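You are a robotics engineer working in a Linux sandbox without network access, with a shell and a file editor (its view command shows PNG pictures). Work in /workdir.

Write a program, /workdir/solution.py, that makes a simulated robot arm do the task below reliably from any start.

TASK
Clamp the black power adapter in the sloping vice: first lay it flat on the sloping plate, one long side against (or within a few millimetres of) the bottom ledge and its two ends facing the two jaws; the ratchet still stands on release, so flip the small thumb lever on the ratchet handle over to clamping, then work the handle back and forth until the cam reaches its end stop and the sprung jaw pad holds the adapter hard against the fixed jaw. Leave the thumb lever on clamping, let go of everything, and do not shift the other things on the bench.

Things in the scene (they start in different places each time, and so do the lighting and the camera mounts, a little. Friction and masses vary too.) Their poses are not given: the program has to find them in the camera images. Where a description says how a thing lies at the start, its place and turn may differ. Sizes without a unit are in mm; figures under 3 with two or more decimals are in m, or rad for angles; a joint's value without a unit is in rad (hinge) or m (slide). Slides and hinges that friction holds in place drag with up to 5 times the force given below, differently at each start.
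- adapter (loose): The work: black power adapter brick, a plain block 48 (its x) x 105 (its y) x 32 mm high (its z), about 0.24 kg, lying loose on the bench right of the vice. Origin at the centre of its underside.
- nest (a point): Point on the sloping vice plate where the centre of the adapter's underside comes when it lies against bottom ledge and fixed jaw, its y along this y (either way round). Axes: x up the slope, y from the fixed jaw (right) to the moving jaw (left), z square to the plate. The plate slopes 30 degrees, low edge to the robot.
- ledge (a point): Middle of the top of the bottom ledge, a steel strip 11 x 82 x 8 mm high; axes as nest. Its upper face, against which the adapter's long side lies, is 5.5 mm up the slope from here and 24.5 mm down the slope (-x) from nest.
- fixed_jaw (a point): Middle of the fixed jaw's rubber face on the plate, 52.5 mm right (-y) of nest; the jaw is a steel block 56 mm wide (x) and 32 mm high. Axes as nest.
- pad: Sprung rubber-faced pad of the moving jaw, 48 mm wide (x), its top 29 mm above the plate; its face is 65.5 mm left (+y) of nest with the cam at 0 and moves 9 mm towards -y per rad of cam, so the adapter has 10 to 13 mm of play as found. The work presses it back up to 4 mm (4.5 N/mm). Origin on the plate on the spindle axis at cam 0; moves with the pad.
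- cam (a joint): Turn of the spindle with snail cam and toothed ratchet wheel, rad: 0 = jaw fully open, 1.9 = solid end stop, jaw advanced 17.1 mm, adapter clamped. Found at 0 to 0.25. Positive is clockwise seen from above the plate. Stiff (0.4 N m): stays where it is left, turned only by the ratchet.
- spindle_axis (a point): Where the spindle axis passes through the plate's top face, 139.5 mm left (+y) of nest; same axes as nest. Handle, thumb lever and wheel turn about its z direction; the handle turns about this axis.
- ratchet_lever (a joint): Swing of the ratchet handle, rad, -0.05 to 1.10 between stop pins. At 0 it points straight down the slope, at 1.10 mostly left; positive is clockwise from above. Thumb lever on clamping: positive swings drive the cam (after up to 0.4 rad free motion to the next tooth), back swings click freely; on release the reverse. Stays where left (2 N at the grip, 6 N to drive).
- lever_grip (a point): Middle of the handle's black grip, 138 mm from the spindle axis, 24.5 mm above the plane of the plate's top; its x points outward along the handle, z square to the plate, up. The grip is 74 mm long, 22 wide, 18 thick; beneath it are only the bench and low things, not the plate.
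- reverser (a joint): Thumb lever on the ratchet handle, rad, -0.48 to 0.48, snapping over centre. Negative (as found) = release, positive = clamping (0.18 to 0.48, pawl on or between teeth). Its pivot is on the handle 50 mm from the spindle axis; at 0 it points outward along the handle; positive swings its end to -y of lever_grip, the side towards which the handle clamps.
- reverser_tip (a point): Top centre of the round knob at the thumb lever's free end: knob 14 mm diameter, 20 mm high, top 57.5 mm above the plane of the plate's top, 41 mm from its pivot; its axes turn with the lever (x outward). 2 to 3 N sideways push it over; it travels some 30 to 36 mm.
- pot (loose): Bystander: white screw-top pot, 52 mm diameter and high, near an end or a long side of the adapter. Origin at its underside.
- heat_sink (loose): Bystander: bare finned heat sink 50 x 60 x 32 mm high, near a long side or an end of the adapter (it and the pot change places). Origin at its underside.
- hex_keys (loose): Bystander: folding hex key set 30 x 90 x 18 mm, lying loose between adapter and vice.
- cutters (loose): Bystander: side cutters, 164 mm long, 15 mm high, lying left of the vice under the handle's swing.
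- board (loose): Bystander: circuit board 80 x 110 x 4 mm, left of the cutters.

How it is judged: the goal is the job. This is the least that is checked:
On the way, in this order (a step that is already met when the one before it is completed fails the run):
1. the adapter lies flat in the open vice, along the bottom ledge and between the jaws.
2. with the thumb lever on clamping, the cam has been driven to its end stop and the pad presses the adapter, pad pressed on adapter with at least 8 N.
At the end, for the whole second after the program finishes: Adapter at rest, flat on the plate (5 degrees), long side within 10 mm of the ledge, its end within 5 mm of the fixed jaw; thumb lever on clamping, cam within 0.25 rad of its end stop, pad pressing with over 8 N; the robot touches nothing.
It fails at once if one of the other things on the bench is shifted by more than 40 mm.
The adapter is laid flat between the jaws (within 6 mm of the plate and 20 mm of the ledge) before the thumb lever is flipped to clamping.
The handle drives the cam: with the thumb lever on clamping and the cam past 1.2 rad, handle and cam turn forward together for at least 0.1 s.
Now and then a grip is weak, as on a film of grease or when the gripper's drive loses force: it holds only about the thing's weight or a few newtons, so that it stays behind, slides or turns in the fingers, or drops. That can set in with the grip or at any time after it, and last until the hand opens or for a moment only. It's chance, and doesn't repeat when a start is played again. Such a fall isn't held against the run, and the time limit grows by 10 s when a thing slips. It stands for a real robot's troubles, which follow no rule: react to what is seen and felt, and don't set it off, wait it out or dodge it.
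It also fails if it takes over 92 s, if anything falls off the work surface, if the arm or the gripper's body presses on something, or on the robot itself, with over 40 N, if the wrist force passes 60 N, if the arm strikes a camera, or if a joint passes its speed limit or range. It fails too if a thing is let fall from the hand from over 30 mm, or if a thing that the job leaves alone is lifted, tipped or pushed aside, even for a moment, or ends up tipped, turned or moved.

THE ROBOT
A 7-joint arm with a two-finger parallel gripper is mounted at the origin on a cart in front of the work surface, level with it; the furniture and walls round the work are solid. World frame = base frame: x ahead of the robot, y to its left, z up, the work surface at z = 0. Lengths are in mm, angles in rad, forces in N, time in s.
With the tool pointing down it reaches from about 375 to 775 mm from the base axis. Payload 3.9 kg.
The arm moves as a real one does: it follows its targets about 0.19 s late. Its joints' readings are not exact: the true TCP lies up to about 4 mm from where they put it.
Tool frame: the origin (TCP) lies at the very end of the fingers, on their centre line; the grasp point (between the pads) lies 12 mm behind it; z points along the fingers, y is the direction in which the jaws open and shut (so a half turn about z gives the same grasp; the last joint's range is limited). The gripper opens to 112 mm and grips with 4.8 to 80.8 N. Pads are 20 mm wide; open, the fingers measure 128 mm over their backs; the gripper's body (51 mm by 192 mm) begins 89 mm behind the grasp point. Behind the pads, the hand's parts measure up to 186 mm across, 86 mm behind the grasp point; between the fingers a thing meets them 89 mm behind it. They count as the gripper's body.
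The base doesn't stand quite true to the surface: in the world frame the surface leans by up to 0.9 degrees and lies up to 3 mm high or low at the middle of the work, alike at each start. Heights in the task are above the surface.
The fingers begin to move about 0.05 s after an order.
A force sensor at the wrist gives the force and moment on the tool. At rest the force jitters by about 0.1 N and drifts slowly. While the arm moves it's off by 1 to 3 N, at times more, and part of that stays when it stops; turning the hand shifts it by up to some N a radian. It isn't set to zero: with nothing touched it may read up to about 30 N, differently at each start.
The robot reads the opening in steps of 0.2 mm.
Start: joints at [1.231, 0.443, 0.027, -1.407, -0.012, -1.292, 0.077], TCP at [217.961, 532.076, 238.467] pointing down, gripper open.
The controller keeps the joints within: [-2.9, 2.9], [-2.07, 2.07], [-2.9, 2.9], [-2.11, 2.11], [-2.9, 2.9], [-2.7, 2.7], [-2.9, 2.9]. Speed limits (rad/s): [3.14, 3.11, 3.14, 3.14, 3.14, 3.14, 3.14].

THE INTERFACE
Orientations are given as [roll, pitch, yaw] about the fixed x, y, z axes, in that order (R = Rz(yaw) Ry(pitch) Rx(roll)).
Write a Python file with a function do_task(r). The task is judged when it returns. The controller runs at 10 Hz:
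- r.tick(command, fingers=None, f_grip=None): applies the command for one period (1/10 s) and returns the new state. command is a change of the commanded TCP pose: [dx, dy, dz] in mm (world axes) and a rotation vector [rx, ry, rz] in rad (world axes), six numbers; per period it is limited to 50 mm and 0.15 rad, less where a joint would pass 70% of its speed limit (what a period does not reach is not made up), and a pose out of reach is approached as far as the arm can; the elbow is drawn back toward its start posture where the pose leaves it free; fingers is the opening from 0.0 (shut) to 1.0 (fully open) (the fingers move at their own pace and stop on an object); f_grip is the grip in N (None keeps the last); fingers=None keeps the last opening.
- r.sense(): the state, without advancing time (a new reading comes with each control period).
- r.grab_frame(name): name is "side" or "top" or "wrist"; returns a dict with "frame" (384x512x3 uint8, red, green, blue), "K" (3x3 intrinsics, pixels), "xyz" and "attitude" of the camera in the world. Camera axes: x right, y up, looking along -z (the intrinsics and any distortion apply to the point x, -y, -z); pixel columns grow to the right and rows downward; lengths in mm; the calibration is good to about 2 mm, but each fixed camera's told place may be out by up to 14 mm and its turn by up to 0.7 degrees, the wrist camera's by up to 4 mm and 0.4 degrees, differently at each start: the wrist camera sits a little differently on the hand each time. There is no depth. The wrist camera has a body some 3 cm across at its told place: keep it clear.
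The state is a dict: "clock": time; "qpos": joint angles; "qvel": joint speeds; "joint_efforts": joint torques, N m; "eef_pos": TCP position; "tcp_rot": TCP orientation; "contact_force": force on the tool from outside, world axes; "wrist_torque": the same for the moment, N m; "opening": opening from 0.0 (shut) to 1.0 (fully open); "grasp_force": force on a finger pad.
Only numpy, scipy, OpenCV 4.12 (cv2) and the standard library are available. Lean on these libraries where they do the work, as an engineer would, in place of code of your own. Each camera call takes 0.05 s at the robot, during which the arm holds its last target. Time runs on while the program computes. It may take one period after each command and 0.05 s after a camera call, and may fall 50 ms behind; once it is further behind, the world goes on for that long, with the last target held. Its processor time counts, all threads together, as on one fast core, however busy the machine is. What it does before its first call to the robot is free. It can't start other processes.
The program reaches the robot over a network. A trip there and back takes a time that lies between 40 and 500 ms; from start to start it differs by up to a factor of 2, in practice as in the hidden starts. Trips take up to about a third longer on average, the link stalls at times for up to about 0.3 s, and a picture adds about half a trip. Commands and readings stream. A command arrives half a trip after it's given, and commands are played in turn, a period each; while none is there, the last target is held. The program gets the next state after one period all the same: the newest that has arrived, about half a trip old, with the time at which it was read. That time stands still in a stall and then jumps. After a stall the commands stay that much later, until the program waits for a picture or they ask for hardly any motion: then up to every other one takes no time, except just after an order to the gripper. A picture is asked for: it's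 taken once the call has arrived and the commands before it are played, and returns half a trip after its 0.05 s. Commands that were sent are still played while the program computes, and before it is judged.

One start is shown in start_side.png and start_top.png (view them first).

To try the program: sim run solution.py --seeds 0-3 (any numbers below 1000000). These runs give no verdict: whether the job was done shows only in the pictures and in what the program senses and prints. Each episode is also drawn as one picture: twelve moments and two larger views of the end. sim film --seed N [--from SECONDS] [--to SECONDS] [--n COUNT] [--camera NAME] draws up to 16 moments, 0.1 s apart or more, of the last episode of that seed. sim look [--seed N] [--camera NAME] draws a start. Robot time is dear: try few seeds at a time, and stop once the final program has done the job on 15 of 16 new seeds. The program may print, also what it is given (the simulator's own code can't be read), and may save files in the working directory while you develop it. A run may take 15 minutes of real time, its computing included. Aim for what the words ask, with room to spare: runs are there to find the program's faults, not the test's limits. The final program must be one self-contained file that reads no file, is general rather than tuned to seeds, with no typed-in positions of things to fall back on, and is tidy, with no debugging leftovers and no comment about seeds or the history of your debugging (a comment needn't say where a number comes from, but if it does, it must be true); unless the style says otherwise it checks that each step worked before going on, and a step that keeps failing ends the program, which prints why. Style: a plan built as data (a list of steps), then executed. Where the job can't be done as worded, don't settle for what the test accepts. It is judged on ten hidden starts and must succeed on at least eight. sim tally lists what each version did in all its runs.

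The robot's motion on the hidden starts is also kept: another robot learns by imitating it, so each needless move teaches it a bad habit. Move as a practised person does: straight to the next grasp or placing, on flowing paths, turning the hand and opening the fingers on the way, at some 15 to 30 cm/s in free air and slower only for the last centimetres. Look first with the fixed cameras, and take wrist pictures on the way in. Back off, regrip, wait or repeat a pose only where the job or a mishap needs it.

View /workdir/start_side.png

View /workdir/start_top.png

```bash
cd /workdir; ls -la; sim --help; sim run --help; sim look --help; sim film --help; nproc; python3 -c "import cv2, scipy, numpy; print(cv2.__version__, scipy.__version__, numpy.__version__)"; python3 -c "import matplotlib"
```

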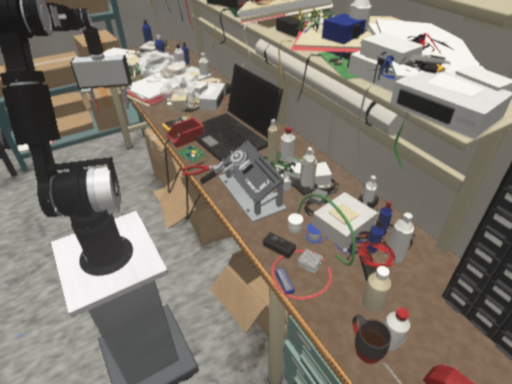

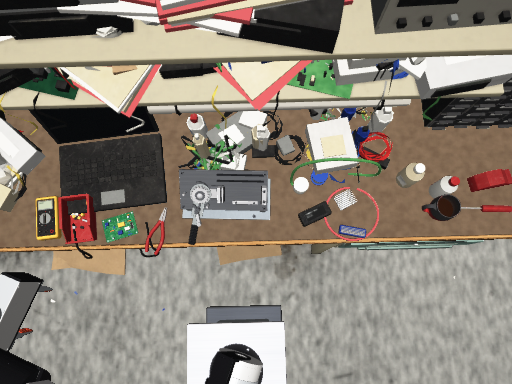

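```text
total 552
drwxr-xr-x  3 agent agent   4096 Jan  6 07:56 .
drwxr-xr-x 23 root  root    4096 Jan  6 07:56 ..
drwxr-xr-x  2 agent agent   4096 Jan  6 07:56 pics
-rw-r--r--  1 agent agent 276550 Jan  1  1970 start_side.png
-rw-r--r--  1 agent agent 274114 Jan  1  1970 start_top.png
usage: sim [-h] {run,look,film,tally} ...

positional arguments:
  {run,look,film,tally}

options:
  -h, --help            show this help message and exit
usage: sim run [-h] [--seeds SEEDS] [--film] program

positional arguments:
  program

options:
  -h, --help     show this help message and exit
  --seeds SEEDS
  --film
usage: sim look [-h] [--seed SEED] [--camera CAMERA]

options:
  -h, --help       show this help message and exit
  --seed SEED
  --camera CAMERA
usage: sim film [-h] [--seed SEED] [--from START] [--to STOP] [--n N]
                [--camera CAMERA]

options:
  -h, --help       show this help message and exit
  --seed SEED
  --from START
  --to STOP
  --n N
  --camera CAMERA
4
4.12.0 1.16.1 2.3.5
Traceback (most recent call last):
  File "<string>", line 1, in <module>
    import matplotlib
ModuleNotFoundError: No module named 'matplotlib'
```

```bash
cd /workdir; mkdir -p d; cat > probe0.py <<'E'
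import numpy as np, cv2, pickle, time, os
def do_task(r):
    s=r.sense(); print(s)
    out={'s':s}
    for n in ['top','side','wrist']:
        f=r.grab_frame(n); out[n]=f
        print(n,{k:v for k,v in f.items() if k!='frame'})
    pickle.dump(out,open('d/p0_%d.pkl'%(time.time_ns()%10**9),'wb'))
    print(os.getcwd(), [ (k,v) for k,v in os.environ.items() if 'SEED' in k.upper()])
E
sed -i '$d' probe0.py
time sim run probe0.py --seeds 0; ls d pics; sim look --seed 1; sim look --seed 2 --camera top; ls pics
```

```text
seed 0: ran (1.67 s)
  peaks (forces smoothed over 0.04 s; joint_speed as a share of its limit): {'wrist_N': 0.03, 'joint_speed': 0.0}
  printed:
    {'clock': 0.0, 'qpos': array([ 1.23086523,  0.44351535,  0.02751045, -1.40801912, -0.01210581,
           -1.29164573,  0.07703591]), 'qvel': array([-0.00316785, -0.00130816, -0.00299322, -0.00098402,  0.00194408,
            0.00663348, -0.00017679]), 'joint_efforts': array([ 4.29154200e-01, -4.11590629e+01, -1.30935150e+00,  1.29661259e+01,
           -6.82756959e-01, -1.53827183e-02,  1.90216957e-02]), 'eef_pos': array([217.7788335 , 531.75648652, 237.83762377]), 'tcp_rot': array([-3.14153093e+00,  1.42977875e-03,  1.18203173e+00]), 'contact_force': array([  3.54924682,   6.67104997, -11.16440129]), 'wrist_torque': array([ 0.15875076, -0.20647279, -0.07468428]), 'grasp_force': 0.0, 'opening': 1.0000089206066012}
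    top {'K': array([[429.64914044,   0.        , 256.55649331],
           [  0.        , 429.64914044, 196.56977385],
           [  0.        ,   0.        ,   1.        ]]), 'xyz': array([ 288.43453738,  -74.72766695, 1452.86324418]), 'attitude': array([ 0.18613828, -0.00311696, -1.57391564])}
    side {'K': array([[379.03751871,   0.        , 258.55826728],
           [  0.        , 379.03751871, 189.9384133 ],
           [  0.        ,   0.        ,   1.        ]]), 'xyz': array([  -6.61176693, -947.90195262,  946.35097306]), 'attitude': array([ 0.85997905,  0.01292905, -0.56677285])}
    wrist {'K': array([[280.3385481 ,   0.        , 254.89523934],
           [  0.        , 280.3385481 , 191.21900896],
           [  0.        ,   0.        ,   1.        ]]), 'xyz': array([263.27823901, 595.43018461, 429.51999478]), 'attitude': array([-2.50179871e-01, -2.37408994e-04, -3.89528608e-01])}
1 run
d:
p0_58238305.pkl

pics:
picture: /workdir/pics/look_1.png
picture: /workdir/pics/look_2.png
look_1.png
look_2.png

real	0m5.921s
user	0m0.018s
sys	0m0.013s
```

```bash
cd /workdir; cat > v.py <<'E'
import pickle,cv2,glob,numpy as np
d=pickle.load(open(glob.glob('d/p0*')[0],'rb'))
t=d['top']['frame'][:,:,::-1]; s=d['side']['frame'][:,:,::-1]; w=d['wrist']['frame'][:,:,::-1]
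cv2.imwrite('pics/a.png',cv2.resize(t[130:260,120:400],None,fx=5,fy=5,interpolation=cv2.INTER_CUBIC))
cv2.imwrite('pics/b.png',cv2.resize(s[120:310,160:380],None,fx=5,fy=5,interpolation=cv2.INTER_CUBIC))
cv2.imwrite('pics/c.png',cv2.resize(w,None,fx=2,fy=2,interpolation=cv2.INTER_CUBIC))
E
python3 v.py
```

View /workdir/pics/a.png

View /workdir/pics/b.png

View /workdir/pics/c.png

View /workdir/pics/look_1.png

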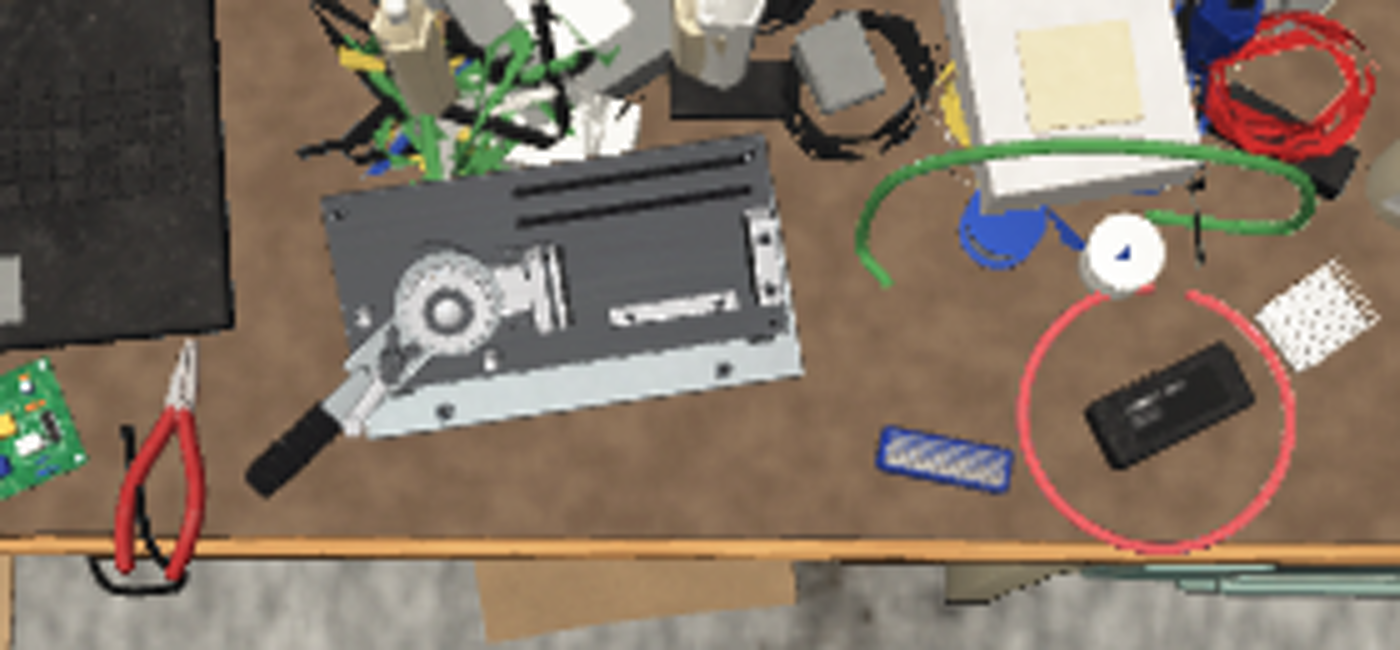

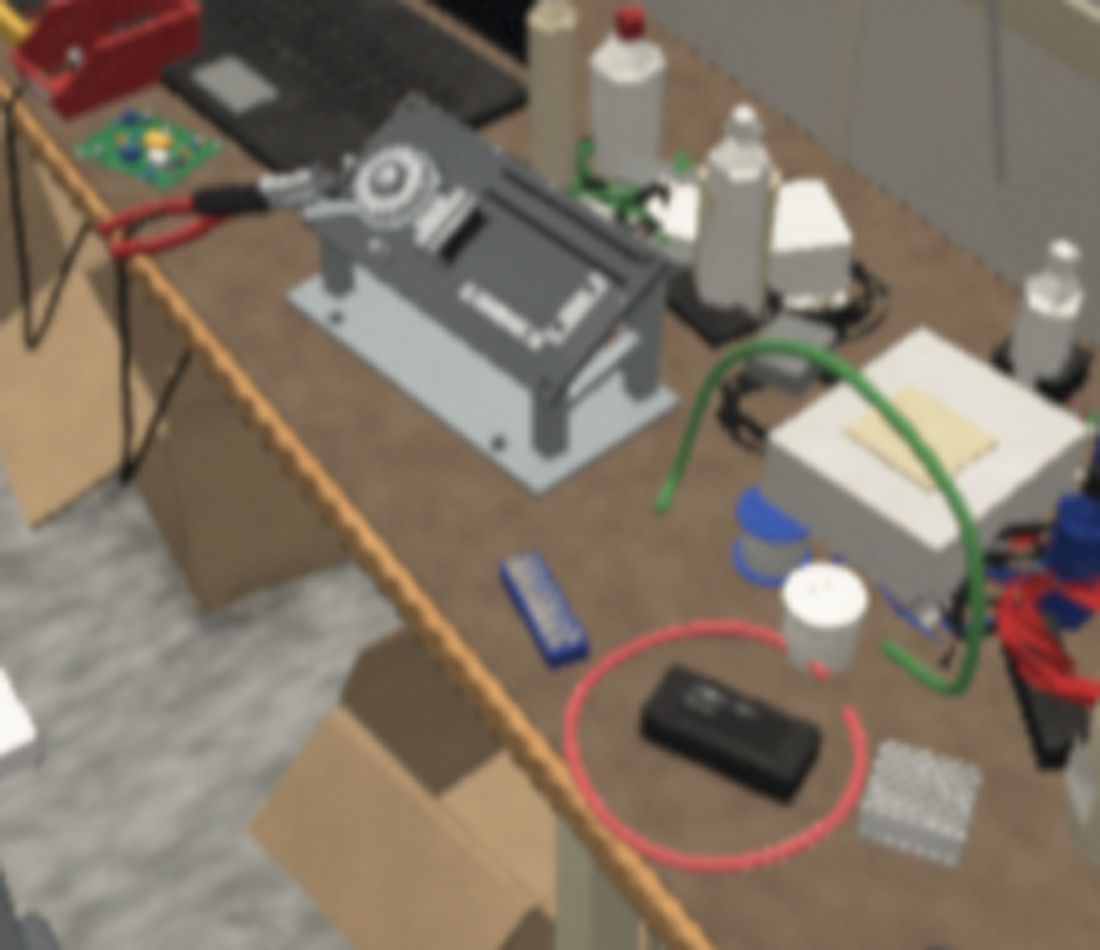

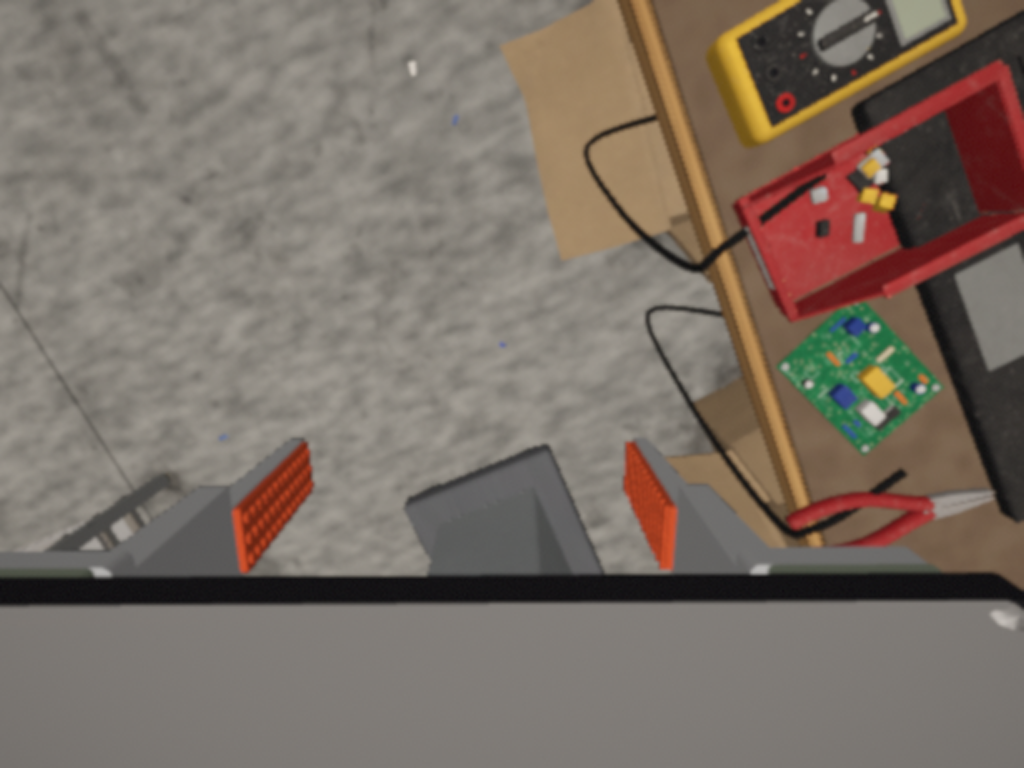

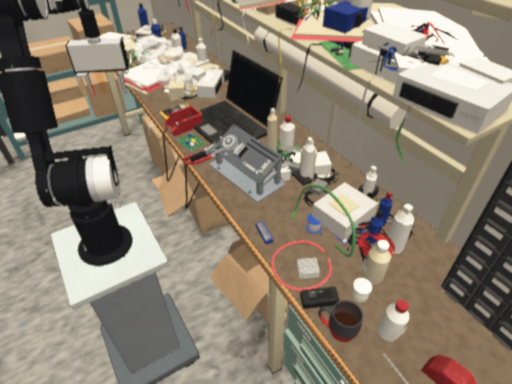

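```bash
cd /workdir; cat > probe0.py <<'E'
import numpy as np, pickle
def do_task(r):
    out={'s':r.sense()}
    for n in ['top','side','wrist']:
        out[n]=r.grab_frame(n)
    pickle.dump(out,open('d/last.pkl','wb'))
E
mv d/p0_* d/s0.pkl
for i in $(seq 1 11); do sim run probe0.py --seeds $i | head -1; mv d/last.pkl d/s$i.pkl; done
cat > v.py <<'E'
import pickle,cv2,glob,numpy as np
ims=[]
for i in range(12):
    d=pickle.load(open(f'd/s{i}.pkl','rb'))
    print(i,d['top']['xyz'].round(),d['top']['attitude'].round(3),d['top']['K'][[0,0,1],[0,2,2]].round(1),d['side']['xyz'].round(),d['wrist']['xyz'].round(1),d['wrist']['attitude'].round(3),d['wrist']['K'][[0,0,1],[0,2,2]].round(1))
    ims.append(cv2.resize(d['top']['frame'][140:260,130:430,::-1],None,fx=2.2,fy=2.2,interpolation=cv2.INTER_CUBIC))
cv2.imwrite('pics/a.png',np.vstack([np.hstack(ims[i:i+3]) for i in range(0,12,3)]))
E
python3 v.py
```

View /workdir/pics/a.png

```text
seed 1: ran (1.72 s)
seed 2: ran (1.77 s)
seed 3: ran (1.74 s)
seed 4: ran (1.65 s)
seed 5: ran (1.94 s)
seed 6: ran (1.7 s)
seed 7: ran (1.72 s)
seed 8: ran (1.77 s)
seed 9: ran (1.65 s)
seed 10: ran (1.65 s)
seed 11: ran (1.67 s)
0 [ 288.  -75. 1453.] [ 0.186 -0.003 -1.574] [429.6 256.6 196.6] [  -7. -948.  946.] [263.3 595.4 429.5] [-0.25 -0.   -0.39] [280.3 254.9 191.2]
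1 [ 278.  -82. 1442.] [ 1.63e-01  1.00e-03 -1.59e+00] [429.6 256.6 196.6] [  11. -944.  971.] [263.3 595.4 429.5] [-0.25 -0.   -0.39] [280.3 254.9 191.2]
2 [ 271.  -94. 1480.] [ 0.186  0.009 -1.601] [429.6 256.6 196.6] [  18. -944.  967.] [263.3 595.4 429.5] [-0.25 -0.   -0.39] [280.3 254.9 191.2]
3 [ 286.  -94. 1473.] [ 1.700e-01 -1.000e-03 -1.583e+00] [429.6 256.6 196.6] [  -7. -943.  965.] [263.3 595.4 429.5] [-0.25 -0.   -0.39] [280.3 254.9 191.2]
4 [ 282.  -84. 1435.] [ 0.189 -0.002 -1.608] [429.6 256.6 196.6] [   0. -945.  972.] [263.3 595.4 429.5] [-0.25 -0.   -0.39] [280.3 254.9 191.2]
5 [ 258.  -86. 1468.] [ 0.197 -0.002 -1.596] [429.6 256.6 196.6] [  19. -954.  960.] [263.3 595.4 429.5] [-0.25 -0.   -0.39] [280.3 254.9 191.2]
6 [ 262. -102. 1471.] [ 0.182 -0.006 -1.543] [429.6 256.6 196.6] [  -8. -946.  978.] [263.3 595.4 429.5] [-0.25 -0.   -0.39] [280.3 254.9 191.2]
7 [ 277.  -76. 1440.] [ 0.177 -0.027 -1.582] [429.6 256.6 196.6] [  -7. -963.  945.] [263.3 595.4 429.5] [-0.25 -0.   -0.39] [280.3 254.9 191.2]
8 [ 258.  -83. 1467.] [ 0.2   -0.013 -1.601] [429.6 256.6 196.6] [  19. -943.  968.] [263.3 595.4 429.5] [-0.25 -0.   -0.39] [280.3 254.9 191.2]
9 [ 259.  -87. 1472.] [ 0.2    0.008 -1.563] [429.6 256.6 196.6] [  10. -965.  952.] [263.3 595.4 429.5] [-0.25 -0.   -0.39] [280.3 254.9 191.2]
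10 [ 272.  -95. 1474.] [ 0.18  -0.004 -1.602] [429.6 256.6 196.6] [   7. -921.  952.] [263.3 595.4 429.5] [-0.25 -0.   -0.39] [280.3 254.9 191.2]
11 [ 256.  -88. 1443.] [ 0.201 -0.003 -1.559] [429.6 256.6 196.6] [   1. -951.  960.] [263.3 595.4 429.5] [-0.25 -0.   -0.39] [280.3 254.9 191.2]
```

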